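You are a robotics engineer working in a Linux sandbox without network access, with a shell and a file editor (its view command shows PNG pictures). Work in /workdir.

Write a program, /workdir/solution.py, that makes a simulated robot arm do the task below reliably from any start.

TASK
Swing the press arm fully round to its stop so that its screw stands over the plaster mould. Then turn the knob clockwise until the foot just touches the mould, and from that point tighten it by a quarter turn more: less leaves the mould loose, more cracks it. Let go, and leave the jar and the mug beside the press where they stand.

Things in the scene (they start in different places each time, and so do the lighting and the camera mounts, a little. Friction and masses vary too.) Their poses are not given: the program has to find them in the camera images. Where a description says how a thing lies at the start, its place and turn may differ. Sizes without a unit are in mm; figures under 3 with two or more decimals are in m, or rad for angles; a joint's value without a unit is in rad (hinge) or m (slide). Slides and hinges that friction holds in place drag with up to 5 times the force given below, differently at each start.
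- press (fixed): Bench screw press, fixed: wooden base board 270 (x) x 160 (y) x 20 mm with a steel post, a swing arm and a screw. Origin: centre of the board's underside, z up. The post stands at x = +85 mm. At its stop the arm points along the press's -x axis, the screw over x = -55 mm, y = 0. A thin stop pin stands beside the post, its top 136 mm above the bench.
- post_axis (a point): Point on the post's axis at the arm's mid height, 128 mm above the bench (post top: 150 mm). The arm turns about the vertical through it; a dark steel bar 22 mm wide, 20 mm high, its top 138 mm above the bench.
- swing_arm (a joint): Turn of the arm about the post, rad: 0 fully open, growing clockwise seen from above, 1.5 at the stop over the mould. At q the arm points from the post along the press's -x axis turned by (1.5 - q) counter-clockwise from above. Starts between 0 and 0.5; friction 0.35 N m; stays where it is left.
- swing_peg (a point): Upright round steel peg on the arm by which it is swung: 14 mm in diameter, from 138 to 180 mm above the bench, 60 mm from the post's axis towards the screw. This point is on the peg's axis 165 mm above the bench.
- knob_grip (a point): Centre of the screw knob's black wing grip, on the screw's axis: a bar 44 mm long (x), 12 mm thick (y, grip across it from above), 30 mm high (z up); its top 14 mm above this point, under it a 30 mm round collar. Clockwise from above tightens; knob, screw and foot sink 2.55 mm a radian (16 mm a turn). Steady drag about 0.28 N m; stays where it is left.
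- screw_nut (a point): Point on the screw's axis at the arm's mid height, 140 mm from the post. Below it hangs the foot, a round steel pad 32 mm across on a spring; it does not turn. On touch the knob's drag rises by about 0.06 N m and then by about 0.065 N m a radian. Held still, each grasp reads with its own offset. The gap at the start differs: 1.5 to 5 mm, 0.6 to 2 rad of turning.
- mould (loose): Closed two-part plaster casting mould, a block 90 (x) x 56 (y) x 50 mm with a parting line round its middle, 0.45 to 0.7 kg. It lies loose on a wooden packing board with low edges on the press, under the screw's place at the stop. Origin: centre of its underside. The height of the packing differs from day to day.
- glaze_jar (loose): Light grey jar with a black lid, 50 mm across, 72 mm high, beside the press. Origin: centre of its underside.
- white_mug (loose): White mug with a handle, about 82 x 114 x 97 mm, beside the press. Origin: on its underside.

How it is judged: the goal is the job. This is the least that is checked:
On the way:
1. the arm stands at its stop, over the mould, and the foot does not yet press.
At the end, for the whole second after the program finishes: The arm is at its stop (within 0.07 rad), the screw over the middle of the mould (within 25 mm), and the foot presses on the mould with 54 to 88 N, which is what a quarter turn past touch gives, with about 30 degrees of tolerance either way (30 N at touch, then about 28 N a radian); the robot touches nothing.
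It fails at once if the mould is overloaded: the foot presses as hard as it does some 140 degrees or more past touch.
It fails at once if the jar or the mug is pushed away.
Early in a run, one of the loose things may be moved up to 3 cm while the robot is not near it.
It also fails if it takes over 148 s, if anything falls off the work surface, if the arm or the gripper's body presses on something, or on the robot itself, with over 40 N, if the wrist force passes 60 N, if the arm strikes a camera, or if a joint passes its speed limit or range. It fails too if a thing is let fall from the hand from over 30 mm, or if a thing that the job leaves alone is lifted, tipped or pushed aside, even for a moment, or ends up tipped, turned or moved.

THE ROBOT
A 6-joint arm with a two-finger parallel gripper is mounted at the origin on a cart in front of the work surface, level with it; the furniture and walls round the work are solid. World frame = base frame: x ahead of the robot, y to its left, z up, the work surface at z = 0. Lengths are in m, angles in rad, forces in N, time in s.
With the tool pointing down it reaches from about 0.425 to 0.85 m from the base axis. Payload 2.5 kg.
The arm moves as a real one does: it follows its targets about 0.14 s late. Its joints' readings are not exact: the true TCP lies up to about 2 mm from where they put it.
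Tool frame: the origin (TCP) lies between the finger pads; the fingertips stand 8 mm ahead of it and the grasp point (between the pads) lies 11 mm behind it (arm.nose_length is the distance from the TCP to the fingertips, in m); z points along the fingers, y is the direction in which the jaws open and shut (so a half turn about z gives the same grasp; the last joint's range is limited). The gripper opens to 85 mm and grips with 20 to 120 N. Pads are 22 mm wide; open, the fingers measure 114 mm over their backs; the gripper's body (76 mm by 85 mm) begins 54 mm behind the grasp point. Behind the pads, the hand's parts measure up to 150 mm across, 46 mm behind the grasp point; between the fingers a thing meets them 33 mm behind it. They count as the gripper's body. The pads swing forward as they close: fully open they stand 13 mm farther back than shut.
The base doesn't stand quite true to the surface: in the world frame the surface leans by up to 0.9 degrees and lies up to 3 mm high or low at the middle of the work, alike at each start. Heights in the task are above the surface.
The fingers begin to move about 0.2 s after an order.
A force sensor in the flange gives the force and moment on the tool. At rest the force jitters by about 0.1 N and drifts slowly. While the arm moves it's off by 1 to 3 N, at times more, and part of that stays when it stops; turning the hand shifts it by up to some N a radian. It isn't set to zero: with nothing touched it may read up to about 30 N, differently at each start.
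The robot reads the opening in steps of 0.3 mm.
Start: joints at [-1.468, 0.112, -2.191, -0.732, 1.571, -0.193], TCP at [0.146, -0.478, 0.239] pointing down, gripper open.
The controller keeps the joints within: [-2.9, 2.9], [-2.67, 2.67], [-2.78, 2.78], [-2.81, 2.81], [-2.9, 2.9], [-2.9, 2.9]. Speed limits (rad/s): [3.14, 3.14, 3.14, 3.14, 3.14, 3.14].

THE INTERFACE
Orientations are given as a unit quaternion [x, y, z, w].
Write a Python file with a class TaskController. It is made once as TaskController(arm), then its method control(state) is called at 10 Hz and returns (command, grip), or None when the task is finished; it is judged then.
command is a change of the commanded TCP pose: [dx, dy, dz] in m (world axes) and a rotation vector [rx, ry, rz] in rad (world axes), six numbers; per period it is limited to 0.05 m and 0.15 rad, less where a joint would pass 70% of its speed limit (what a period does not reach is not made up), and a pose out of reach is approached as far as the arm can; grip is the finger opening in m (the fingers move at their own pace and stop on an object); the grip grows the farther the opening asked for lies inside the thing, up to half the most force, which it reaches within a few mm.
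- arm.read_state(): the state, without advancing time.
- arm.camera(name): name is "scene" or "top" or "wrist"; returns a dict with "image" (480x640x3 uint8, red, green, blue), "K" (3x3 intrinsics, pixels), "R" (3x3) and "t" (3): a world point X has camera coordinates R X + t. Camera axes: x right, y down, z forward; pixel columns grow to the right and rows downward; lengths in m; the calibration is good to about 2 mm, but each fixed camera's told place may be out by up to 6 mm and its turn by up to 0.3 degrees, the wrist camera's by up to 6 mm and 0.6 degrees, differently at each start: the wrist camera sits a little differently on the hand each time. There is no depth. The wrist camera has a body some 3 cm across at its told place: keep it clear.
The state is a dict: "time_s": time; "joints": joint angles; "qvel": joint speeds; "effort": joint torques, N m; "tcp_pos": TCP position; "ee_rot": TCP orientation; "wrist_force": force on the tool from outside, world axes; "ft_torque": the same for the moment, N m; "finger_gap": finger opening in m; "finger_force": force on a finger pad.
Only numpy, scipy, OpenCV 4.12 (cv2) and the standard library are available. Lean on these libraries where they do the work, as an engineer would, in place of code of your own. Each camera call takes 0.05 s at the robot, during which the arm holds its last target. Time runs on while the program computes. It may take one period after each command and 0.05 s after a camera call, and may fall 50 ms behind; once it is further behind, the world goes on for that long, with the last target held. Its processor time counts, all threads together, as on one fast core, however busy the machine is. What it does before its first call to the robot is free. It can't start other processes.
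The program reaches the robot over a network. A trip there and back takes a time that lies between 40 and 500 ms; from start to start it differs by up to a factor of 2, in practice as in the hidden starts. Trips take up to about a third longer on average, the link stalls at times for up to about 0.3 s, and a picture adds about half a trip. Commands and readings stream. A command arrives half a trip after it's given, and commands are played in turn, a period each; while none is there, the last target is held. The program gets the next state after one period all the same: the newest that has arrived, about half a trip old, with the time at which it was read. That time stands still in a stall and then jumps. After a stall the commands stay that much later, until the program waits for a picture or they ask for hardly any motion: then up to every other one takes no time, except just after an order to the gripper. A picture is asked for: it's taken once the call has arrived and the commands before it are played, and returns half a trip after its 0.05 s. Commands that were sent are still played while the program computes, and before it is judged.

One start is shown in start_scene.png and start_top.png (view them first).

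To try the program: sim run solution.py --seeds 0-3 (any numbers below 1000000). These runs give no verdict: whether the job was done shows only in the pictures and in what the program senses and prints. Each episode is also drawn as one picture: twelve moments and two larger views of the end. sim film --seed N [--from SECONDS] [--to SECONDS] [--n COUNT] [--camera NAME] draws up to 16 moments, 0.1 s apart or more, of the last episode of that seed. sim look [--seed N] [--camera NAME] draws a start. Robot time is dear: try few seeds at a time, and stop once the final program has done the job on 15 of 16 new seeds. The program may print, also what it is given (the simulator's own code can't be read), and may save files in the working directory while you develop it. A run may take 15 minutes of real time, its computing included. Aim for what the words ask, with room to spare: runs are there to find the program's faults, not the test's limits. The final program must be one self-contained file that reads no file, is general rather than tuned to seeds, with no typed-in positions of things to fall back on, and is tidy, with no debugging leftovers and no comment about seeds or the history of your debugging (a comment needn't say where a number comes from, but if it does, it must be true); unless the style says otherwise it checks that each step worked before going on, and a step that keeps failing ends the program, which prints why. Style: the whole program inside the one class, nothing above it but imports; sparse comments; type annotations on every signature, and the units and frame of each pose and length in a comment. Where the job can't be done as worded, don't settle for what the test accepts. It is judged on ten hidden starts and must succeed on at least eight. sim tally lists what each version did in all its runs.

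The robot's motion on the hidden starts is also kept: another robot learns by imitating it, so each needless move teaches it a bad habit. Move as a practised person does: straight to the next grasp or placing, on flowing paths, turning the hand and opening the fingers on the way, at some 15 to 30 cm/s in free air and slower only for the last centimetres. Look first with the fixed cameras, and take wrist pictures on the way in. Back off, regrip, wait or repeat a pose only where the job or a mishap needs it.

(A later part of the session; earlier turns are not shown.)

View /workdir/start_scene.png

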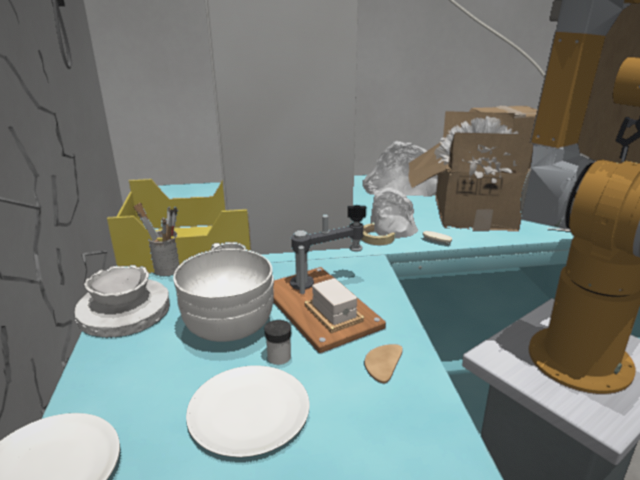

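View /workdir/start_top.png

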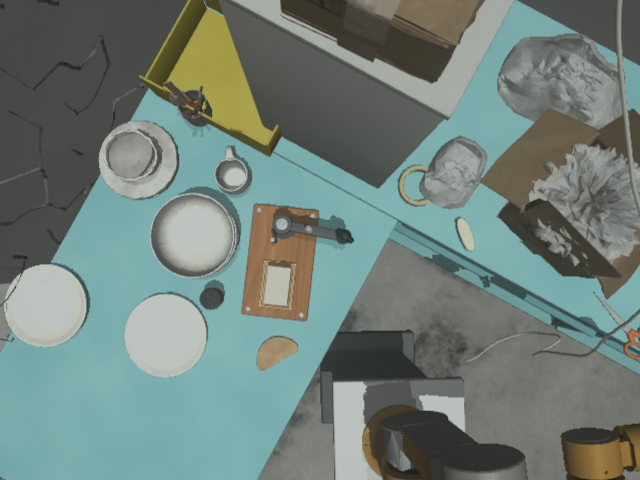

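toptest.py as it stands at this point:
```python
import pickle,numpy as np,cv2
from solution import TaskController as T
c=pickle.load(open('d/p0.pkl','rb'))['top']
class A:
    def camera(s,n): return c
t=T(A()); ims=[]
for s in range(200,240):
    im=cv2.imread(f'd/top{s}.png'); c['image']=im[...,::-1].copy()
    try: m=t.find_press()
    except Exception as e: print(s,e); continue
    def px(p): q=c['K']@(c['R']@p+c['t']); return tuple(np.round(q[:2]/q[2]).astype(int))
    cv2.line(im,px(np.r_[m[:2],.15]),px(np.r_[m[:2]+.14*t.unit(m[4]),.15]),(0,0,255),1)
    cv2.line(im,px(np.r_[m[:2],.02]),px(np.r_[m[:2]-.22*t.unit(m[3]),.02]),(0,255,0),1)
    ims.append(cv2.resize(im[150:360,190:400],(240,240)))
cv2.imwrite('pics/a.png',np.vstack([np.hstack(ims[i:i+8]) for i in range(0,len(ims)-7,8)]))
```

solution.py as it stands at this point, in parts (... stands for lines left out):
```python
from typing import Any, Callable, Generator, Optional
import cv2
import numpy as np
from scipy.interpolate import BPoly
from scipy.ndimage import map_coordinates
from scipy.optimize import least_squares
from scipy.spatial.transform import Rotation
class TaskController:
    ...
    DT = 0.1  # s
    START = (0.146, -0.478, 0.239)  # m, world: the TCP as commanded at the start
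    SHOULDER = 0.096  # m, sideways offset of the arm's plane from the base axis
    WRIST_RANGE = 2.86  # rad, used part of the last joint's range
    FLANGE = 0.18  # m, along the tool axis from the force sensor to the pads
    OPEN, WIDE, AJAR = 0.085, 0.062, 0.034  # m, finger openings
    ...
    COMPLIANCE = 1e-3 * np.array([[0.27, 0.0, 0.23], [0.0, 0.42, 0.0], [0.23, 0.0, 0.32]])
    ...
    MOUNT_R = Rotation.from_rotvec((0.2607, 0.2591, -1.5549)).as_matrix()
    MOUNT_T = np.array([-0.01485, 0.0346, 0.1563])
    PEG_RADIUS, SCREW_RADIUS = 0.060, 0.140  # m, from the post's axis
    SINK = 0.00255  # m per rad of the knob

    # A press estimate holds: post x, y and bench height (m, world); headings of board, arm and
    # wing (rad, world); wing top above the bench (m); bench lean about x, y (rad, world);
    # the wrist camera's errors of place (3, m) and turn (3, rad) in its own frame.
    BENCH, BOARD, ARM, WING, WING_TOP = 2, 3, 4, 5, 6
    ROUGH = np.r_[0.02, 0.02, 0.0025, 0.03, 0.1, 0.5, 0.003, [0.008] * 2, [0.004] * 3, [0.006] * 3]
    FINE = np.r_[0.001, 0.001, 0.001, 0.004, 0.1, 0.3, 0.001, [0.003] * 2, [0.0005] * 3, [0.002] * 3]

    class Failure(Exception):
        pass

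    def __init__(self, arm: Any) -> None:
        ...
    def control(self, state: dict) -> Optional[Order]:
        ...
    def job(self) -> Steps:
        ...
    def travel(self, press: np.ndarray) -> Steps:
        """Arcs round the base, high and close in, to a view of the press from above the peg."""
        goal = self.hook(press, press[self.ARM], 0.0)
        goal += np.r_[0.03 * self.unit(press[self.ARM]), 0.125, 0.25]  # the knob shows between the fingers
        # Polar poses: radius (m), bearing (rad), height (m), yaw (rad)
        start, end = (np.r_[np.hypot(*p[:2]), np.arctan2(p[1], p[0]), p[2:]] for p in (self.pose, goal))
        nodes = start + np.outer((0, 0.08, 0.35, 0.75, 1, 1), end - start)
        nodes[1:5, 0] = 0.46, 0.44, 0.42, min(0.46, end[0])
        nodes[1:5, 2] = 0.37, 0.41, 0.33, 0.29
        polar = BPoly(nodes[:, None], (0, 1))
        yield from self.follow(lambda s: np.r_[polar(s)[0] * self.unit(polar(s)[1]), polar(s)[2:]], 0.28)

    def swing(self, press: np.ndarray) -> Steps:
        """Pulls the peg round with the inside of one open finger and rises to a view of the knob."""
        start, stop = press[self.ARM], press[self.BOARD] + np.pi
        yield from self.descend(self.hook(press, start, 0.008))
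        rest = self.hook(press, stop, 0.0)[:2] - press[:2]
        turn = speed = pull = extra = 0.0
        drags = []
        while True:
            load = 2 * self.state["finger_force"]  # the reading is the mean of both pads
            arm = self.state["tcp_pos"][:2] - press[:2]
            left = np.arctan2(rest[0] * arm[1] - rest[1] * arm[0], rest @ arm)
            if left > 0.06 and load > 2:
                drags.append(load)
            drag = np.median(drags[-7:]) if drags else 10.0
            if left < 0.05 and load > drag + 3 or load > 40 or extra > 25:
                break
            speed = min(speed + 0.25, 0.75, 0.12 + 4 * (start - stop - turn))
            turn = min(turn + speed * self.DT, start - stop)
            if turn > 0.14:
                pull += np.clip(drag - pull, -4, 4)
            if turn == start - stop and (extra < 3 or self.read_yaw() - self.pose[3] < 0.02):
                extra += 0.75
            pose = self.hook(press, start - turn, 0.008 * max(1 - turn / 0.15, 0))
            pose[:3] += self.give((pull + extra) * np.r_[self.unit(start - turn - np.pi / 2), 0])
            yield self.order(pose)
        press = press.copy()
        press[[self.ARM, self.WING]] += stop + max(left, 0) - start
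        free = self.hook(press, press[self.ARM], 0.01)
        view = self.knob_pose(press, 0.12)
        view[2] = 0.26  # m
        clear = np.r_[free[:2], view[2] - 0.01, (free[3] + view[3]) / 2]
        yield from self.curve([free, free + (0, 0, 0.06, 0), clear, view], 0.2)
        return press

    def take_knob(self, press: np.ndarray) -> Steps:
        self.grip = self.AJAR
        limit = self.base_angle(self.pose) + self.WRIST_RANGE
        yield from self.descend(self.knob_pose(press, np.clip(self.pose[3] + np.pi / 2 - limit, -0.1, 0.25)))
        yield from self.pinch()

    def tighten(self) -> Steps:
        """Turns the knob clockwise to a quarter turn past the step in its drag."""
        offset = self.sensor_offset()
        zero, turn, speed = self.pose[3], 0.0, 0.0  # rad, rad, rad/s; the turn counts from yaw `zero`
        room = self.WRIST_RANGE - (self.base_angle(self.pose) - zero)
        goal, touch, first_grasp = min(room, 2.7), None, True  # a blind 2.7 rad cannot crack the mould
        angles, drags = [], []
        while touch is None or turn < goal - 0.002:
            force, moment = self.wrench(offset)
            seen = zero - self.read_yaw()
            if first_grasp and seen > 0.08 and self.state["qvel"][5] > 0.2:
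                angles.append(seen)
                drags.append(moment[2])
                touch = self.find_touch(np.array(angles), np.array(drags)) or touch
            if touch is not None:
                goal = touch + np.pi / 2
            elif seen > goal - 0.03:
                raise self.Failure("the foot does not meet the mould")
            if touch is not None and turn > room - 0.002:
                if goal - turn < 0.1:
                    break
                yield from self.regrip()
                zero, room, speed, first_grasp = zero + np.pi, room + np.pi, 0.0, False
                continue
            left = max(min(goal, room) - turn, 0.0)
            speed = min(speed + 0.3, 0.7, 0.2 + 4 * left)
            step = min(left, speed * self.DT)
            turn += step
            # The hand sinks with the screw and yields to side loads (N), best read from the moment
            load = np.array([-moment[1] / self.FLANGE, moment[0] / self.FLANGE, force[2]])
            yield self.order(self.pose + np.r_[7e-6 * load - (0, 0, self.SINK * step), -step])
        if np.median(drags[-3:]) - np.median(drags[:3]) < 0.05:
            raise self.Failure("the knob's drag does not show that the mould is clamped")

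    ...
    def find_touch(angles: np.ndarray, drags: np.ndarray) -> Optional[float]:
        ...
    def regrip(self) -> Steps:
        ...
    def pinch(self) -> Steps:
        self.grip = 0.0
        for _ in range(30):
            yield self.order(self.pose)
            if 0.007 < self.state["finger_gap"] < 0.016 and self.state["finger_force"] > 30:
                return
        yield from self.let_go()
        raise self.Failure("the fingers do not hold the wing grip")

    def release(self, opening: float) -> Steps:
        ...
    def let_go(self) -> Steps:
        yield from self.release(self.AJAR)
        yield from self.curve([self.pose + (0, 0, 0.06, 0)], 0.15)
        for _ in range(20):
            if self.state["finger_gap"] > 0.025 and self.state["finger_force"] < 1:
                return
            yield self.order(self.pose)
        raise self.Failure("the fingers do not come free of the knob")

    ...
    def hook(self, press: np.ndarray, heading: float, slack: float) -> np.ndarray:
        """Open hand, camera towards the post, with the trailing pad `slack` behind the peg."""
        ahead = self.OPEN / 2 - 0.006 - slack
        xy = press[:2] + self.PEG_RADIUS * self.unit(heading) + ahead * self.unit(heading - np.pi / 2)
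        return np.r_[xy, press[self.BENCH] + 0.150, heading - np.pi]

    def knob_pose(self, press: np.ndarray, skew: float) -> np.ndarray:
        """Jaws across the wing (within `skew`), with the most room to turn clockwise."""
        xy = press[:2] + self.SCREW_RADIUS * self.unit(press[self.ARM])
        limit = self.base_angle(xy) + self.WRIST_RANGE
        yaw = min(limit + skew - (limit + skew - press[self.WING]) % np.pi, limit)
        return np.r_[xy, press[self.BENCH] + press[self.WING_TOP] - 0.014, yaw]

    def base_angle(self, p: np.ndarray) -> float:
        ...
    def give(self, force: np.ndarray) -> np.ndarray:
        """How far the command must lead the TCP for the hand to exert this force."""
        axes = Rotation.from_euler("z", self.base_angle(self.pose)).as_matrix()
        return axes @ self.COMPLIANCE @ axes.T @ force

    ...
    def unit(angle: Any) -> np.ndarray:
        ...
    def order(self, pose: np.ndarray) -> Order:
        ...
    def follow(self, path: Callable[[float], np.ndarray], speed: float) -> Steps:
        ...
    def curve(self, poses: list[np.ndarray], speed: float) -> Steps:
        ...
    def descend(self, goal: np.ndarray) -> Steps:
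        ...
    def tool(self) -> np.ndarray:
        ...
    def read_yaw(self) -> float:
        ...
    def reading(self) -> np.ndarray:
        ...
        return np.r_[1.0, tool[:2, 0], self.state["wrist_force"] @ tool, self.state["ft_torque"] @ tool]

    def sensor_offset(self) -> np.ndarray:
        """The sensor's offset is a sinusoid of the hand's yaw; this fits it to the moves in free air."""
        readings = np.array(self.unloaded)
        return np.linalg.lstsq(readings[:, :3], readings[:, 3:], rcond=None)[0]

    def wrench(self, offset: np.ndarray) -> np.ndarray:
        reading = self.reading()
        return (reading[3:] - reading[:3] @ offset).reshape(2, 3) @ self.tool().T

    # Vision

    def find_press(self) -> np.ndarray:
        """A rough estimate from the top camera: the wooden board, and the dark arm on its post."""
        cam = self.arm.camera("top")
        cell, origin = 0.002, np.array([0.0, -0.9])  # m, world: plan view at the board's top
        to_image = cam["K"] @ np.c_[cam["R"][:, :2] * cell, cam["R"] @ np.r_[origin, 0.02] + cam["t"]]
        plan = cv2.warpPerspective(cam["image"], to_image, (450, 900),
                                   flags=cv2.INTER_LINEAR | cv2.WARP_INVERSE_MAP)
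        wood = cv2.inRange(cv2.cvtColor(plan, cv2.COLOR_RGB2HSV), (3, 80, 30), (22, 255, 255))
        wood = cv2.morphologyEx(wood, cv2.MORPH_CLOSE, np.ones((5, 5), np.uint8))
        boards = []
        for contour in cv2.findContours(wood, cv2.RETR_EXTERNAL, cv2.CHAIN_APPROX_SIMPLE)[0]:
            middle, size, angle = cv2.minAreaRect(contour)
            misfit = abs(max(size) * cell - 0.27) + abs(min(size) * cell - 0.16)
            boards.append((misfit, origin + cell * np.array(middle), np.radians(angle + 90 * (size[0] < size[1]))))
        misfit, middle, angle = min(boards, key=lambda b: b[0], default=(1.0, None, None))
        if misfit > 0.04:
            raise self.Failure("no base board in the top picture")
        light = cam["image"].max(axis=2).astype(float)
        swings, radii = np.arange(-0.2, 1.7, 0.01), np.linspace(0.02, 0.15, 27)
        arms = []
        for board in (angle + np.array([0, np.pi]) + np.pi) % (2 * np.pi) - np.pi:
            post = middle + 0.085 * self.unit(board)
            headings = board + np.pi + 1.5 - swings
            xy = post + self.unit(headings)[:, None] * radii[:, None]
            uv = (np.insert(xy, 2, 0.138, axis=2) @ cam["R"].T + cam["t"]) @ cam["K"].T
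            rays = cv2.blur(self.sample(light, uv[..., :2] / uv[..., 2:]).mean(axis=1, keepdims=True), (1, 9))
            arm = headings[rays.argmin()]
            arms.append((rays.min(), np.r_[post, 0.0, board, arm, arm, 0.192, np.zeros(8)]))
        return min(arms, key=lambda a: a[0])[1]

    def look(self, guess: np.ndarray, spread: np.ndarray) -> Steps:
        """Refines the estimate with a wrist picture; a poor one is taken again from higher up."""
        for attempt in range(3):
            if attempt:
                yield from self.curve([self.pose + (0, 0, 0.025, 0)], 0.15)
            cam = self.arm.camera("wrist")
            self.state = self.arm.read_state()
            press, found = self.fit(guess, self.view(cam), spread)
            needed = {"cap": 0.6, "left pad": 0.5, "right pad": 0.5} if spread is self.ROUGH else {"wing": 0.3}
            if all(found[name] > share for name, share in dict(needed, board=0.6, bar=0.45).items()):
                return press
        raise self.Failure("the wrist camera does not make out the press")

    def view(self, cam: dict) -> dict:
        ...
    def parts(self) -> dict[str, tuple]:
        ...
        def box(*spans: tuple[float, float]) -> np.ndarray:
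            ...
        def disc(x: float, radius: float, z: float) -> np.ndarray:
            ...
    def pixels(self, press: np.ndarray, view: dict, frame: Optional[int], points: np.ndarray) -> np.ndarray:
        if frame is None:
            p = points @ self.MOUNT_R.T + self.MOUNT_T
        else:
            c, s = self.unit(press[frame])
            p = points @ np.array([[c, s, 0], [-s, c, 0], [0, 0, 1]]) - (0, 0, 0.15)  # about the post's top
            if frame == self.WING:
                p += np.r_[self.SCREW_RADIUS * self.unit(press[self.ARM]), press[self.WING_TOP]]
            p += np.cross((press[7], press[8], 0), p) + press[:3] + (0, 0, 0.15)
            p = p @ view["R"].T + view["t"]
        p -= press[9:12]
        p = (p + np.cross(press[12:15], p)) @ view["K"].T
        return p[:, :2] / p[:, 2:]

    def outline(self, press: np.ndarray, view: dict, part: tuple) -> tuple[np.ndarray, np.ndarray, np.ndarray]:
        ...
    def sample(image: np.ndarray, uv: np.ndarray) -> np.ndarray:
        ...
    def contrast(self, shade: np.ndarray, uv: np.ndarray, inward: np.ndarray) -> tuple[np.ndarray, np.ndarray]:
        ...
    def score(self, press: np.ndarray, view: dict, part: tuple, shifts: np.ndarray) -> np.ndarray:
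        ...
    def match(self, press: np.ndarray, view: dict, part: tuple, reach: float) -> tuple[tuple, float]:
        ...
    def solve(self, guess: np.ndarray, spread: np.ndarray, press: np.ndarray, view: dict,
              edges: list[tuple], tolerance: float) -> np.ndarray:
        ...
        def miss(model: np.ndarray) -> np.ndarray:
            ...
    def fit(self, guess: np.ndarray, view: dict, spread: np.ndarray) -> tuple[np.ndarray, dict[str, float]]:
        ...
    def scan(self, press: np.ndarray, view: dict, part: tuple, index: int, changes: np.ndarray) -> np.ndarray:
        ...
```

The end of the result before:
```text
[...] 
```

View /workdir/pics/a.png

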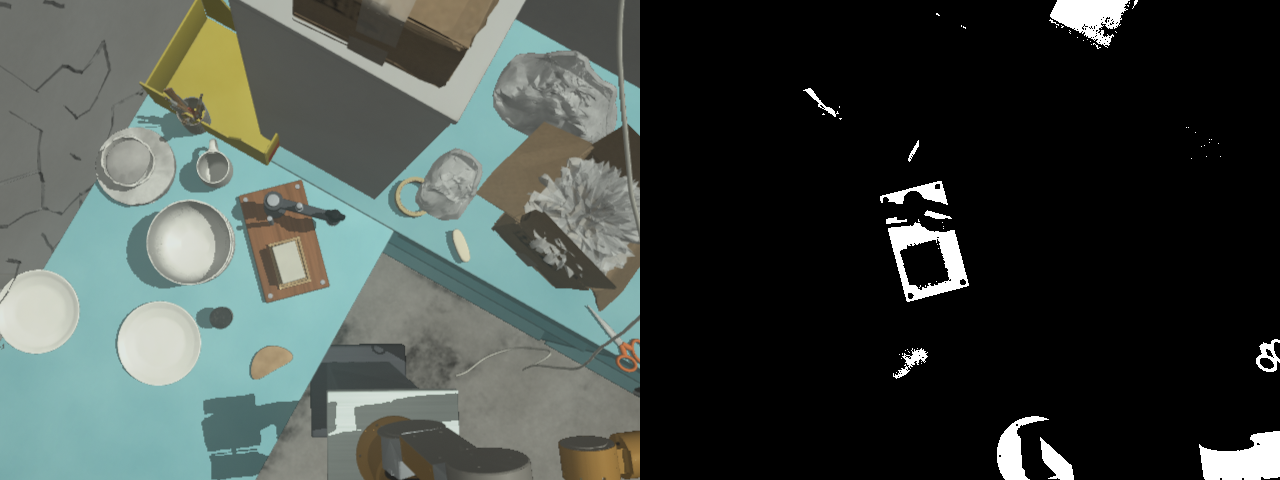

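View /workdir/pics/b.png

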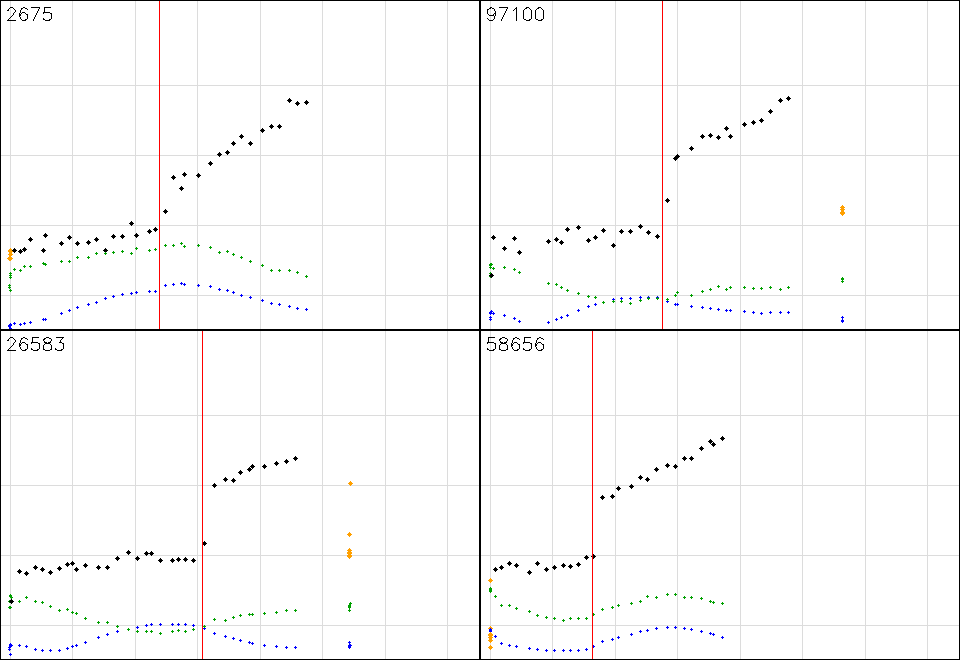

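```bash
cd /workdir; python3 - <<'E'
s=open('solution.py').read()
def rep(a,b):
    global s
    assert s.count(a)==1,a
    s=s.replace(a,b)
def between(a,b,new):
    global s
    i=s.index(a); j=s.index(b,i); s=s[:i]+new+s[j:]
between("        wood = cv2.inRange","        misfit, middle, angle = min(",'''        hsv, boards = cv2.cvtColor(plan, cv2.COLOR_RGB2HSV), []
        for saturation in (35, 55, 80):  # shadows and glare wash the wood out
            wood = cv2.inRange(hsv, (3, saturation, 30), (24, 255, 255))
            wood = cv2.morphologyEx(wood, cv2.MORPH_CLOSE, np.ones((5, 5), np.uint8))
            for contour in cv2.findContours(wood, cv2.RETR_EXTERNAL, cv2.CHAIN_APPROX_SIMPLE)[0]:
                middle, size, angle = cv2.minAreaRect(contour)
                misfit = abs(max(size) * cell - 0.27) + abs(min(size) * cell - 0.16)  # m
                angle = np.radians(angle + 90 * (size[0] < size[1]))
                boards.append((misfit, origin + cell * np.array(middle), angle))
''')
rep("seen > 0.08","seen > 0.04"); rep("self.knob_pose(press, 0.12)","self.knob_pose(press, 0.15)")
between("    def swing(self","    def take_knob",'''    def swing(self, press: np.ndarray) -> Steps:
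        """Pulls the peg round with the inside of one open finger and rises to a view of the knob."""
        start, stop = press[self.ARM], press[self.BOARD] + np.pi  # rad, world
        slack = 0.008  # m, between pad and peg on the way down
        yield from self.descend(self.hook(press, start, slack))
        rest = self.hook(press, stop, 0.0)[:2] - press[:2]  # m, world: post to TCP at the stop
        turn = speed = 0.0  # rad, rad/s
        pull, extra, drags = 0.0, 0.0, []  # N
        while True:
            load = 2 * self.state["finger_force"]  # one pad bears what is read as the mean of two
            now = self.state["tcp_pos"][:2] - press[:2]
            left = np.arctan2(rest[0] * now[1] - rest[1] * now[0], rest @ now)  # rad to the stop
            if left > 0.06 and load > 2:
                drags.append(load)
            drag = np.median(drags[-7:]) if drags else 10.0
            if (left < 0.05 and load > drag + 3) or load > 40 or extra > 25:
                break
            speed = min(speed + 0.25, 0.75, 0.12 + 4 * (start - stop - turn))
            turn = min(turn + speed * self.DT, start - stop)
            if turn > 0.14:
                pull += np.clip(drag - pull, -4, 4)
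            # Lean into the stop, but by no more than 3 N until the delayed readings have caught up
            if turn == start - stop and (extra < 3 or self.read_yaw() - self.pose[3] < 0.02):
                extra += 0.75
            pose = self.hook(press, start - turn, slack * max(1 - turn / 0.15, 0))
            pose[:3] += self.give((pull + extra) * np.r_[self.unit(start - turn - np.pi / 2), 0])
            yield self.order(pose)
        press = press.copy()
        press[[self.ARM, self.WING]] += stop + max(left, 0) - start
        free = self.hook(press, press[self.ARM], 0.01)
        lifted = free + (0, 0, 0.06, 0)  # m, world
        if left > 0.5:
            yield from self.curve([free, free, lifted], 0.15)
            raise self.Failure("the press arm jams")
        view = self.knob_pose(press, 0.15)
        view[2] = 0.26  # m, world
        yield from self.curve([free, lifted, np.r_[free[:2], view[2] - 0.01, (free[3] + view[3]) / 2], view], 0.2)
        return press

''')
rep("""        if np.median(drags[-3:]) - np.median(drags[:3]) < 0.05:
            raise self.Failure("the knob's drag does not show that the mould is clamped")
""","""        loose, tight = np.median(drags[:5]), np.median(drags[-3:])  # N m
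        if tight - loose < 0.05:
            raise self.Failure("the knob's drag does not show that the mould is clamped")
        print(f"Touch after {touch:.2f} rad, tightened by {turn - touch:.2f} rad; "
              f"drag {loose:.2f} to {tight:.2f} N m")
""")
rep("""        goal += np.r_[0.03 * self.unit(press[self.ARM]), 0.125, 0.25]  # the knob shows between the fingers
""","""        # m and rad, world: from here the knob shows between the fingers
        goal += np.r_[0.03 * self.unit(press[self.ARM]), 0.125, 0.25]
""")
rep("# Polar poses: radius (m), bearing (rad), height (m), yaw (rad)","# Polar poses about the base axis: radius (m), bearing (rad), height (m), yaw (rad)")
rep("""        ahead = self.OPEN / 2 - 0.006 - slack
""","""        ahead = self.OPEN / 2 - 0.006 - slack  # m, peg's axis to TCP along the swing
""")
rep("""        return np.r_[xy, press[self.BENCH] + 0.150, heading - np.pi]""","""        return np.r_[xy, press[self.BENCH] + 0.150, heading - np.pi]  # the fingertips clear the bar""")
rep('''"""Jaws across the wing (within `skew`), with the most room to turn clockwise."""''','''"""TCP at the wing's centre, jaws across it (within `skew` rad), with most room to turn clockwise."""''')
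rep("with the trailing pad `slack` behind","with the trailing pad `slack` m behind")
rep('''"""How far the command must lead the TCP for the hand to exert this force."""''','''"""How far (m, world) the command must lead the TCP for the hand to exert this force (N, world)."""''')
rep("""(0, 0, 0.06, 0)], 0.15)
        for""","""(0, 0, 0.06, 0)], 0.15)  # m, world
        for""")
rep("(0, 0, 0.025, 0)], 0.15)","(0, 0, 0.025, 0)], 0.15)  # m, world")
rep("""< 0.016 and self.state["finger_force"] > 30:""","""< 0.016 and self.state["finger_force"] > 30:  # m, N""")
rep("np.linspace(0.02, 0.15, 27)\n","np.linspace(0.02, 0.15, 27)  # rad; m from the post\n")
rep("post = middle + 0.085 * self.unit(board)\n","post = middle + 0.085 * self.unit(board)  # m, world\n")
rep("""    ROUGH = np""","""    # Expected errors of those entries, before and after the first wrist picture
    ROUGH = np""")
rep("- (0, 0, 0.15)  # about the post's top","- (0, 0, 0.15)  # m, from the post's top")
rep("""    def wrench(self, offset: np.ndarray) -> np.ndarray:
""","""    def wrench(self, offset: np.ndarray) -> np.ndarray:
        \"\"\"Force (N) and moment (N m) on the tool in world axes, less the sensor's offset.\"\"\"
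""")
open('solution.py','w').write(s)
E
python3 toptest.py; python3 - <<'E'
import pickle,glob,numpy as np
from solution import TaskController as T
class A:
    def camera(s,n): return c
for f in glob.glob('d/c*.pkl'):
    p,fit=pickle.load(open(f,'rb')); c=p[0][1]; m=T(A()).find_press(); print(f,(m-fit[0][1][0])[[0,1,3,4]].round(3))
E
cat solution.py; awk 'length>120' solution.py
```

View /workdir/pics/a.png

```text
d/c80666.pkl [0.006 0.003 0.005 0.034]
d/c97100.pkl [-0.001  0.002  0.008 -0.044]
d/c26583.pkl [-0.004  0.002  0.005 -0.   ]
d/c86411.pkl [ 0.004 -0.003 -0.013  0.065]
d/c10550.pkl [ 0.002  0.005  0.004 -0.058]
d/c55246.pkl [-0.007  0.006 -0.006 -0.058]
d/c58656.pkl [ 0.005  0.005  0.001 -0.055]
d/c2675.pkl [-0.003  0.004  0.    -0.002]
d/c37728.pkl [-0.005  0.012  0.001 -0.042]
d/c8894.pkl [-0.001 -0.002  0.006  0.064]
from typing import Any, Callable, Generator, Optional

import cv2
import numpy as np
from scipy.interpolate import BPoly
from scipy.ndimage import map_coordinates
from scipy.optimize import least_squares
from scipy.spatial.transform import Rotation


class TaskController:
    """Pulls the press arm to its stop with one finger, then tightens the knob by feel.

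    Lengths are in m, angles in rad, forces in N, all in the world frame unless noted.
    The tool always points down, so a pose is [x, y, z, yaw of the tool's x axis].
    """

    Order = tuple[np.ndarray, float]
    Steps = Generator[Order, None, Any]

    DT = 0.1  # s
    START = (0.146, -0.478, 0.239)  # m, world: the TCP as commanded at the start
    SHOULDER = 0.096  # m, sideways offset of the arm's plane from the base axis
    WRIST_RANGE = 2.86  # rad, used part of the last joint's range
    FLANGE = 0.18  # m, along the tool axis from the force sensor to the pads
    OPEN, WIDE, AJAR = 0.085, 0.062, 0.034  # m, finger openings
    # m/N, how the TCP yields; axes: outward in the arm's plane, sideways, up
    COMPLIANCE = 1e-3 * np.array([[0.27, 0.0, 0.23], [0.0, 0.42, 0.0], [0.23, 0.0, 0.32]])
    # Tool frame to the wrist camera's told frame (m)
    MOUNT_R = Rotation.from_rotvec((0.2607, 0.2591, -1.5549)).as_matrix()
    MOUNT_T = np.array([-0.01485, 0.0346, 0.1563])

    PEG_RADIUS, SCREW_RADIUS = 0.060, 0.140  # m, from the post's axis
    SINK = 0.00255  # m per rad of the knob

    # A press estimate holds: post x, y and bench height (m, world); headings of board, arm and
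    # wing (rad, world); wing top above the bench (m); bench lean about x, y (rad, world);
    # the wrist camera's errors of place (3, m) and turn (3, rad) in its own frame.
    BENCH, BOARD, ARM, WING, WING_TOP = 2, 3, 4, 5, 6
    # Expected errors of those entries, before and after the first wrist picture
    ROUGH = np.r_[0.02, 0.02, 0.0025, 0.03, 0.1, 0.5, 0.003, [0.008] * 2, [0.004] * 3, [0.006] * 3]
    FINE = np.r_[0.001, 0.001, 0.001, 0.004, 0.1, 0.3, 0.001, [0.003] * 2, [0.0005] * 3, [0.002] * 3]

    class Failure(Exception):
        pass

    def __init__(self, arm: Any) -> None:
        self.arm = arm
        self.state: dict = {}
        self.pose = np.r_[self.START, 0.0]  # as commanded
        self.grip = self.OPEN
        self.unloaded: list[np.ndarray] = []  # sensor readings taken while the fingers touch nothing
        self.steps = self.job()

    def control(self, state: dict) -> Optional[Order]:
        self.state = state
        if state["finger_force"] < 0.3 and state["finger_gap"] > 0.03:
            self.unloaded.append(self.reading())
        try:
            return next(self.steps, None)
        except self.Failure as why:
            print(f"Stopped: {why}")
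            return None

    # The job

    def job(self) -> Steps:
        self.pose[3] = self.read_yaw()
        press = self.find_press()
        yield from self.travel(press)
        press = yield from self.look(press, self.ROUGH)
        for _ in range(3):
            press = yield from self.swing(press)
            press = yield from self.look(press, self.FINE)
            if press[self.ARM] - press[self.BOARD] - np.pi < 0.035:
                break
        else:
            raise self.Failure("the press arm does not reach its stop")
        yield from self.take_knob(press)
        try:
            yield from self.tighten()
        except self.Failure:
            yield from self.let_go()
            raise
        yield from self.let_go()

    def travel(self, press: np.ndarray) -> Steps:
        """Arcs round the base, high and close in, to a view of the press from above the peg."""
        goal = self.hook(press, press[self.ARM], 0.0)
        # m and rad, world: from here the knob shows between the fingers
        goal += np.r_[0.03 * self.unit(press[self.ARM]), 0.125, 0.25]
        # Polar poses about the base axis: radius (m), bearing (rad), height (m), yaw (rad)
        start, end = (np.r_[np.hypot(*p[:2]), np.arctan2(p[1], p[0]), p[2:]] for p in (self.pose, goal))
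        nodes = start + np.outer((0, 0.08, 0.35, 0.75, 1, 1), end - start)
        nodes[1:5, 0] = 0.46, 0.44, 0.42, min(0.46, end[0])
        nodes[1:5, 2] = 0.37, 0.41, 0.33, 0.29
        polar = BPoly(nodes[:, None], (0, 1))
        yield from self.follow(lambda s: np.r_[polar(s)[0] * self.unit(polar(s)[1]), polar(s)[2:]], 0.28)

    def swing(self, press: np.ndarray) -> Steps:
        """Pulls the peg round with the inside of one open finger and rises to a view of the knob."""
        start, stop = press[self.ARM], press[self.BOARD] + np.pi  # rad, world
        slack = 0.008  # m, between pad and peg on the way down
        yield from self.descend(self.hook(press, start, slack))
        rest = self.hook(press, stop, 0.0)[:2] - press[:2]  # m, world: post to TCP at the stop
        turn = speed = 0.0  # rad, rad/s
        pull, extra, drags = 0.0, 0.0, []  # N
        while True:
            load = 2 * self.state["finger_force"]  # one pad bears what is read as the mean of two
            now = self.state["tcp_pos"][:2] - press[:2]
            left = np.arctan2(rest[0] * now[1] - rest[1] * now[0], rest @ now)  # rad to the stop
            if left > 0.06 and load > 2:
                drags.append(load)
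            drag = np.median(drags[-7:]) if drags else 10.0
            if (left < 0.05 and load > drag + 3) or load > 40 or extra > 25:
                break
            speed = min(speed + 0.25, 0.75, 0.12 + 4 * (start - stop - turn))
            turn = min(turn + speed * self.DT, start - stop)
            if turn > 0.14:
                pull += np.clip(drag - pull, -4, 4)
            # Lean into the stop, but by no more than 3 N until the delayed readings have caught up
            if turn == start - stop and (extra < 3 or self.read_yaw() - self.pose[3] < 0.02):
                extra += 0.75
            pose = self.hook(press, start - turn, slack * max(1 - turn / 0.15, 0))
            pose[:3] += self.give((pull + extra) * np.r_[self.unit(start - turn - np.pi / 2), 0])
            yield self.order(pose)
        press = press.copy()
        press[[self.ARM, self.WING]] += stop + max(left, 0) - start
        free = self.hook(press, press[self.ARM], 0.01)
        lifted = free + (0, 0, 0.06, 0)  # m, world
        if left > 0.5:
            yield from self.curve([free, free, lifted], 0.15)
            raise self.Failure("the press arm jams")
        view = self.knob_pose(press, 0.15)
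        view[2] = 0.26  # m, world
        yield from self.curve([free, lifted, np.r_[free[:2], view[2] - 0.01, (free[3] + view[3]) / 2], view], 0.2)
        return press

    def take_knob(self, press: np.ndarray) -> Steps:
        self.grip = self.AJAR
        limit = self.base_angle(self.pose) + self.WRIST_RANGE
        yield from self.descend(self.knob_pose(press, np.clip(self.pose[3] + np.pi / 2 - limit, -0.1, 0.25)))
        yield from self.pinch()

    def tighten(self) -> Steps:
        """Turns the knob clockwise to a quarter turn past the step in its drag."""
        offset = self.sensor_offset()
        zero, turn, speed = self.pose[3], 0.0, 0.0  # rad, rad, rad/s; the turn counts from yaw `zero`
        room = self.WRIST_RANGE - (self.base_angle(self.pose) - zero)
        goal, touch, first_grasp = min(room, 2.7), None, True  # a blind 2.7 rad cannot crack the mould
        angles, drags = [], []
        while touch is None or turn < goal - 0.002:
            force, moment = self.wrench(offset)
            seen = zero - self.read_yaw()
            if first_grasp and seen > 0.04 and self.state["qvel"][5] > 0.2:
                angles.append(seen)
                drags.append(moment[2])
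                touch = self.find_touch(np.array(angles), np.array(drags)) or touch
            if touch is not None:
                goal = touch + np.pi / 2
            elif seen > goal - 0.03:
                raise self.Failure("the foot does not meet the mould")
            if touch is not None and turn > room - 0.002:
                if goal - turn < 0.1:
                    break
                yield from self.regrip()
                zero, room, speed, first_grasp = zero + np.pi, room + np.pi, 0.0, False
                continue
            left = max(min(goal, room) - turn, 0.0)
            speed = min(speed + 0.3, 0.7, 0.2 + 4 * left)
            step = min(left, speed * self.DT)
            turn += step
            # The hand sinks with the screw and yields to side loads (N), best read from the moment
            load = np.array([-moment[1] / self.FLANGE, moment[0] / self.FLANGE, force[2]])
            yield self.order(self.pose + np.r_[7e-6 * load - (0, 0, self.SINK * step), -step])
        loose, tight = np.median(drags[:5]), np.median(drags[-3:])  # N m
        if tight - loose < 0.05:
            raise self.Failure("the knob's drag does not show that the mould is clamped")
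        print(f"Touch after {touch:.2f} rad, tightened by {turn - touch:.2f} rad; "
              f"drag {loose:.2f} to {tight:.2f} N m")

    @staticmethod
    def find_touch(angles: np.ndarray, drags: np.ndarray) -> Optional[float]:
        """The turn (rad) at which the drag (N m) most clearly steps up, if it does."""
        best, touch = 5.0, None
        for onset in np.arange(0.2, angles[-1] - 0.25, 0.02):
            near = abs(angles - onset) < 0.6
            x = angles[near] - onset
            if (x < 0.02).sum() < 3 or (x > 0.1).sum() < 3:
                continue
            y = drags[near] - 0.065 * np.maximum(x, 0)
            terms = np.c_[np.ones(len(x)), x, np.clip(x / 0.1, 0, 1)]
            fit = np.linalg.lstsq(terms, y, rcond=None)[0]
            noise = np.sqrt(0.004 ** 2 + np.mean((y - terms @ fit) ** 2))
            clarity = fit[2] / noise / np.sqrt(np.linalg.inv(terms.T @ terms)[2, 2])
            if fit[2] > 0.035 and clarity > best:
                best, touch = clarity, onset
        return touch

    def regrip(self) -> Steps:
        yield from self.release(self.WIDE)
        yield from self.curve([self.pose + (0, 0, 0, np.pi)], 0.1)
        yield from self.pinch()

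    def pinch(self) -> Steps:
        self.grip = 0.0
        for _ in range(30):
            yield self.order(self.pose)
            if 0.007 < self.state["finger_gap"] < 0.016 and self.state["finger_force"] > 30:  # m, N
                return
        yield from self.let_go()
        raise self.Failure("the fingers do not hold the wing grip")

    def release(self, opening: float) -> Steps:
        self.grip = opening
        for _ in range(3 + round(20 * opening)):
            yield self.order(self.pose)

    def let_go(self) -> Steps:
        yield from self.release(self.AJAR)
        yield from self.curve([self.pose + (0, 0, 0.06, 0)], 0.15)  # m, world
        for _ in range(20):
            if self.state["finger_gap"] > 0.025 and self.state["finger_force"] < 1:
                return
            yield self.order(self.pose)
        raise self.Failure("the fingers do not come free of the knob")

    # Poses (m and rad, world)

    def hook(self, press: np.ndarray, heading: float, slack: float) -> np.ndarray:
        """Open hand, camera towards the post, with the trailing pad `slack` m behind the peg."""
        ahead = self.OPEN / 2 - 0.006 - slack  # m, peg's axis to TCP along the swing
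        xy = press[:2] + self.PEG_RADIUS * self.unit(heading) + ahead * self.unit(heading - np.pi / 2)
        return np.r_[xy, press[self.BENCH] + 0.150, heading - np.pi]  # the fingertips clear the bar

    def knob_pose(self, press: np.ndarray, skew: float) -> np.ndarray:
        """TCP at the wing's centre, jaws across it (within `skew` rad), with most room to turn clockwise."""
        xy = press[:2] + self.SCREW_RADIUS * self.unit(press[self.ARM])
        limit = self.base_angle(xy) + self.WRIST_RANGE
        yaw = min(limit + skew - (limit + skew - press[self.WING]) % np.pi, limit)
        return np.r_[xy, press[self.BENCH] + press[self.WING_TOP] - 0.014, yaw]

    def base_angle(self, p: np.ndarray) -> float:
        return np.arctan2(p[1], p[0]) - np.arcsin(self.SHOULDER / np.hypot(p[0], p[1]))

    def give(self, force: np.ndarray) -> np.ndarray:
        """How far (m, world) the command must lead the TCP for the hand to exert this force (N, world)."""
        axes = Rotation.from_euler("z", self.base_angle(self.pose)).as_matrix()
        return axes @ self.COMPLIANCE @ axes.T @ force

    @staticmethod
    def unit(angle: Any) -> np.ndarray:
        return np.stack([np.cos(angle), np.sin(angle)], axis=-1)

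    # Motion and touch

    def order(self, pose: np.ndarray) -> Order:
        change, self.pose = pose - self.pose, pose.copy()
        return np.r_[change[:3], 0.0, 0.0, change[3]], self.grip

    def follow(self, path: Callable[[float], np.ndarray], speed: float) -> Steps:
        """Runs along path(0..1) at `speed` m/s and at most 1.4 rad/s, easing in and out."""
        s = np.linspace(0, 1, 50)
        moves = np.diff([path(k) for k in s], axis=0)
        spans = np.maximum(np.linalg.norm(moves[:, :3], axis=1) / speed, abs(moves[:, 3]) / 1.4)
        time = np.r_[0, np.cumsum(spans)]
        periods = int(time[-1] / self.DT) + 1
        pace = np.convolve(np.ones(periods), np.ones(min(periods, 4) + 1))
        for t in np.cumsum(pace) / pace.sum() * time[-1]:
            yield self.order(path(np.interp(t, time, s)))

    def curve(self, poses: list[np.ndarray], speed: float) -> Steps:
        yield from self.follow(BPoly(np.array([self.pose] + poses)[:, None], (0, 1)), speed)

    def descend(self, goal: np.ndarray) -> Steps:
        above = np.r_[goal[:2], self.pose[2], goal[3]]
        if abs(goal[3] - self.pose[3]) > 0.5:
            yield from self.curve([above], 0.2)
        yield from self.curve([(3 * above + goal) / 4, (above + goal) / 2, goal], 0.16)

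    def tool(self) -> np.ndarray:
        return Rotation.from_quat(self.state["ee_rot"]).as_matrix()

    def read_yaw(self) -> float:
        x = self.tool()[:, 0]
        return self.pose[3] + (np.arctan2(x[1], x[0]) - self.pose[3] + np.pi) % (2 * np.pi) - np.pi

    def reading(self) -> np.ndarray:
        """1, cos and sin of the yaw, then force (N) and moment (N m) in the tool frame."""
        tool = self.tool()
        return np.r_[1.0, tool[:2, 0], self.state["wrist_force"] @ tool, self.state["ft_torque"] @ tool]

    def sensor_offset(self) -> np.ndarray:
        """The sensor's offset is a sinusoid of the hand's yaw; this fits it to the moves in free air."""
        readings = np.array(self.unloaded)
        return np.linalg.lstsq(readings[:, :3], readings[:, 3:], rcond=None)[0]

    def wrench(self, offset: np.ndarray) -> np.ndarray:
        """Force (N) and moment (N m) on the tool in world axes, less the sensor's offset."""
        reading = self.reading()
        return (reading[3:] - reading[:3] @ offset).reshape(2, 3) @ self.tool().T

    # Vision

    def find_press(self) -> np.ndarray:
        """A rough estimate from the top camera: the wooden board, and the dark arm on its post."""
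        cam = self.arm.camera("top")
        cell, origin = 0.002, np.array([0.0, -0.9])  # m, world: plan view at the board's top
        to_image = cam["K"] @ np.c_[cam["R"][:, :2] * cell, cam["R"] @ np.r_[origin, 0.02] + cam["t"]]
        plan = cv2.warpPerspective(cam["image"], to_image, (450, 900),
                                   flags=cv2.INTER_LINEAR | cv2.WARP_INVERSE_MAP)
        hsv, boards = cv2.cvtColor(plan, cv2.COLOR_RGB2HSV), []
        for saturation in (35, 55, 80):  # shadows and glare wash the wood out
            wood = cv2.inRange(hsv, (3, saturation, 30), (24, 255, 255))
            wood = cv2.morphologyEx(wood, cv2.MORPH_CLOSE, np.ones((5, 5), np.uint8))
            for contour in cv2.findContours(wood, cv2.RETR_EXTERNAL, cv2.CHAIN_APPROX_SIMPLE)[0]:
                middle, size, angle = cv2.minAreaRect(contour)
                misfit = abs(max(size) * cell - 0.27) + abs(min(size) * cell - 0.16)  # m
                angle = np.radians(angle + 90 * (size[0] < size[1]))
                boards.append((misfit, origin + cell * np.array(middle), angle))
        misfit, middle, angle = min(boards, key=lambda b: b[0], default=(1.0, None, None))
        if misfit > 0.04:
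            raise self.Failure("no base board in the top picture")
        light = cam["image"].max(axis=2).astype(float)
        swings, radii = np.arange(-0.2, 1.7, 0.01), np.linspace(0.02, 0.15, 27)  # rad; m from the post
        arms = []
        for board in (angle + np.array([0, np.pi]) + np.pi) % (2 * np.pi) - np.pi:
            post = middle + 0.085 * self.unit(board)  # m, world
            headings = board + np.pi + 1.5 - swings
            xy = post + self.unit(headings)[:, None] * radii[:, None]
            uv = (np.insert(xy, 2, 0.138, axis=2) @ cam["R"].T + cam["t"]) @ cam["K"].T
            rays = cv2.blur(self.sample(light, uv[..., :2] / uv[..., 2:]).mean(axis=1, keepdims=True), (1, 9))
            arm = headings[rays.argmin()]
            arms.append((rays.min(), np.r_[post, 0.0, board, arm, arm, 0.192, np.zeros(8)]))
        return min(arms, key=lambda a: a[0])[1]

    def look(self, guess: np.ndarray, spread: np.ndarray) -> Steps:
        """Refines the estimate with a wrist picture; a poor one is taken again from higher up."""
        for attempt in range(3):
            if attempt:
                yield from self.curve([self.pose + (0, 0, 0.025, 0)], 0.15)  # m, world
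            cam = self.arm.camera("wrist")
            self.state = self.arm.read_state()
            press, found = self.fit(guess, self.view(cam), spread)
            needed = {"cap": 0.6, "left pad": 0.5, "right pad": 0.5} if spread is self.ROUGH else {"wing": 0.3}
            if all(found[name] > share for name, share in dict(needed, board=0.6, bar=0.45).items()):
                return press
        raise self.Failure("the wrist camera does not make out the press")

    def view(self, cam: dict) -> dict:
        rgb = cv2.GaussianBlur(cam["image"].astype(np.float32), (0, 0), 0.8)
        light = rgb.max(axis=2) + 25
        shades = {"light": light, "dark": -light, "red": rgb[..., 0] + 25, "wood": rgb[..., 0] - rgb[..., 2] + 280}
        return dict(cam, shades=shades)

    def parts(self) -> dict[str, tuple]:
        """Convex parts as they appear in pictures: frame, corners (m), shade, usable part of the outline.

        Board and arm frames lie on the bench at the post, the wing's at its top, the pads in the tool frame.
        """
        def box(*spans: tuple[float, float]) -> np.ndarray:
            return np.stack(np.meshgrid(*spans), axis=-1).reshape(-1, 3)

        def disc(x: float, radius: float, z: float) -> np.ndarray:
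            return np.insert(radius * self.unit(np.arange(24) * np.pi / 12) + (x, 0), 2, z, axis=1)

        parts = {
            "cap": (self.ARM, disc(0, 0.0135, 0.153), "light", None),
            "peg": (self.ARM, disc(self.PEG_RADIUS, 0.0062, 0.184), "red", None),
            "bar": (self.ARM, box((0, 0.14), (-0.011, 0.011), (0.1255, 0.1405)), "dark",
                    lambda p: (abs(p[:, 0] - 0.07) < 0.042) & (abs(p[:, 0] - self.PEG_RADIUS) > 0.01)),
            "board": (self.BOARD, box((-0.22, 0.05), (-0.08, 0.08), (0, 0.02)), "wood", None),
            "wing": (self.WING, box((-0.021, 0.021), (-0.005, 0.005), (-0.028, 0)), "dark",
                     lambda p: (abs(p[:, 0]) > 0.011) & (p[:, 2] > -0.02)),
        }
        for name, side in (("left pad", 1), ("right pad", -1)):
            parts[name] = (None, box((-0.0116, 0.0104), (side * 0.0428, side * 0.044), (-0.049, -0.0114)), "dark",
                           lambda p: (p[:, 2] > -0.041) & ((p[:, 2] < -0.0154) | (p[:, 0] < 0.006)))
        return parts

    def pixels(self, press: np.ndarray, view: dict, frame: Optional[int], points: np.ndarray) -> np.ndarray:
        if frame is None:
            p = points @ self.MOUNT_R.T + self.MOUNT_T
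        else:
            c, s = self.unit(press[frame])
            p = points @ np.array([[c, s, 0], [-s, c, 0], [0, 0, 1]]) - (0, 0, 0.15)  # m, from the post's top
            if frame == self.WING:
                p += np.r_[self.SCREW_RADIUS * self.unit(press[self.ARM]), press[self.WING_TOP]]
            p += np.cross((press[7], press[8], 0), p) + press[:3] + (0, 0, 0.15)
            p = p @ view["R"].T + view["t"]
        p -= press[9:12]
        p = (p + np.cross(press[12:15], p)) @ view["K"].T
        return p[:, :2] / p[:, 2:]

    def outline(self, press: np.ndarray, view: dict, part: tuple) -> tuple[np.ndarray, np.ndarray, np.ndarray]:
        """Points along a part's silhouette: in its own frame, in pixels, and their inward normals."""
        frame, corners, _, usable = part
        uv = self.pixels(press, view, frame, corners)
        hull = cv2.convexHull(uv.astype(np.float32), returnPoints=False)[:, 0]
        points, inward = [], []
        for i, j in zip(hull, np.roll(hull, -1)):
            edge = uv[j] - uv[i]
            count = max(1, int(np.hypot(*edge) / (8 if frame == self.BOARD else 3)))
            normal = np.array([-edge[1], edge[0]]) / np.hypot(*edge)
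            points.append(corners[i] + np.outer((np.arange(count) + 0.5) / count, corners[j] - corners[i]))
            inward.append(np.tile(normal * np.sign(normal @ (uv.mean(axis=0) - uv[i])), (count, 1)))
        points, inward = np.vstack(points), np.vstack(inward)
        uv = self.pixels(press, view, frame, points)
        keep = ((uv > 4) & (uv < (635, 475))).all(axis=1) & (usable(points) if usable else True)
        return points[keep], uv[keep], inward[keep]

    @staticmethod
    def sample(image: np.ndarray, uv: np.ndarray) -> np.ndarray:
        return map_coordinates(image, [uv[..., 1], uv[..., 0]], order=1, mode="nearest")

    def contrast(self, shade: np.ndarray, uv: np.ndarray, inward: np.ndarray) -> tuple[np.ndarray, np.ndarray]:
        inside, outside = self.sample(shade, uv + inward), self.sample(shade, uv - inward)
        return 2 * (inside - outside) / abs(inside + outside), inside - outside

    def score(self, press: np.ndarray, view: dict, part: tuple, shifts: np.ndarray) -> np.ndarray:
        _, uv, inward = self.outline(press, view, part)
        relative = self.contrast(view["shades"][part[2]], uv + shifts[:, None], 1.5 * inward)[0]
        return np.clip(relative, -0.5, 0.5).sum(axis=1) / max(len(uv), 1)

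    def match(self, press: np.ndarray, view: dict, part: tuple, reach: float) -> tuple[tuple, float]:
        """The picture's edges within `reach` pixels of a part's outline, and the share found."""
        points, uv, inward = self.outline(press, view, part)
        offsets = np.arange(-reach, reach + 0.1, 0.25)
        line = uv[:, None] + offsets[:, None] * inward[:, None]
        relative, plain = self.contrast(view["shades"][part[2]], line, inward[:, None])
        best = (relative if reach > 3 else plain).argmax(axis=1)
        found = (relative.max(axis=1) > 0.07) & (best > 0) & (best < len(offsets) - 1)
        edge = uv + offsets[best, None] * inward
        return (part[0], points[found], edge[found], inward[found]), found.sum() / max(len(uv), 1)

    def solve(self, guess: np.ndarray, spread: np.ndarray, press: np.ndarray, view: dict,
              edges: list[tuple], tolerance: float) -> np.ndarray:
        """Least squares on the edges, discounting those more than `tolerance` pixels off."""
        def miss(model: np.ndarray) -> np.ndarray:
            return np.concatenate([((self.pixels(model, view, frame, points) - uv) * inward).sum(axis=1)
                                   for frame, points, uv, inward in edges])

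        weights = 0.67 / np.hypot(1, miss(press) / tolerance)
        result = least_squares(lambda z: np.r_[z, weights * miss(guess + z * spread)],
                               (press - guess) / spread, method="lm", max_nfev=20)
        return guess + spread * result.x

    def fit(self, guess: np.ndarray, view: dict, spread: np.ndarray) -> tuple[np.ndarray, dict[str, float]]:
        """Fits the parts to a wrist picture; the open pads in it calibrate the camera's mount."""
        parts, press, edges = self.parts(), guess, []
        if spread is self.ROUGH:
            for names, reach in ((("left pad", "right pad"), 30), (("cap",), 48)):
                grid = np.mgrid[-reach:reach + 1:2, -reach:reach + 1:2].reshape(2, -1).T
                shift = grid[np.argmax(sum(self.score(press, view, parts[name], grid) for name in names))]
                for name in names:
                    points, uv, inward = self.outline(press, view, parts[name])
                    edges.append((parts[name][0], points, uv + shift, inward))
                press = self.solve(guess, spread, press, view, edges, np.inf)
        press = self.scan(press, view, parts["bar"], self.ARM, np.arange(-0.25, 0.25, 0.01))
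        for reach in (10, 6, 4):
            edges = [self.match(press, view, part, reach)[0] for name, part in parts.items() if name != "wing"]
            press = self.solve(guess, spread, press, view, edges, reach / 2)
        press = self.scan(press, view, parts["wing"], self.WING, np.arange(-np.pi / 2, np.pi / 2, 0.05))
        for reach in (3, 2.5, 2.5):
            edges = [self.match(press, view, part, reach)[0] for part in parts.values()]
            press = self.solve(guess, spread, press, view, edges, 0.75)
        return press, {name: self.match(press, view, part, 1.5)[1] for name, part in parts.items()}

    def scan(self, press: np.ndarray, view: dict, part: tuple, index: int, changes: np.ndarray) -> np.ndarray:
        models = press + np.outer(changes, np.arange(len(press)) == index)
        return max(models, key=lambda model: self.score(model, view, part, np.zeros((1, 2)))[0])
```

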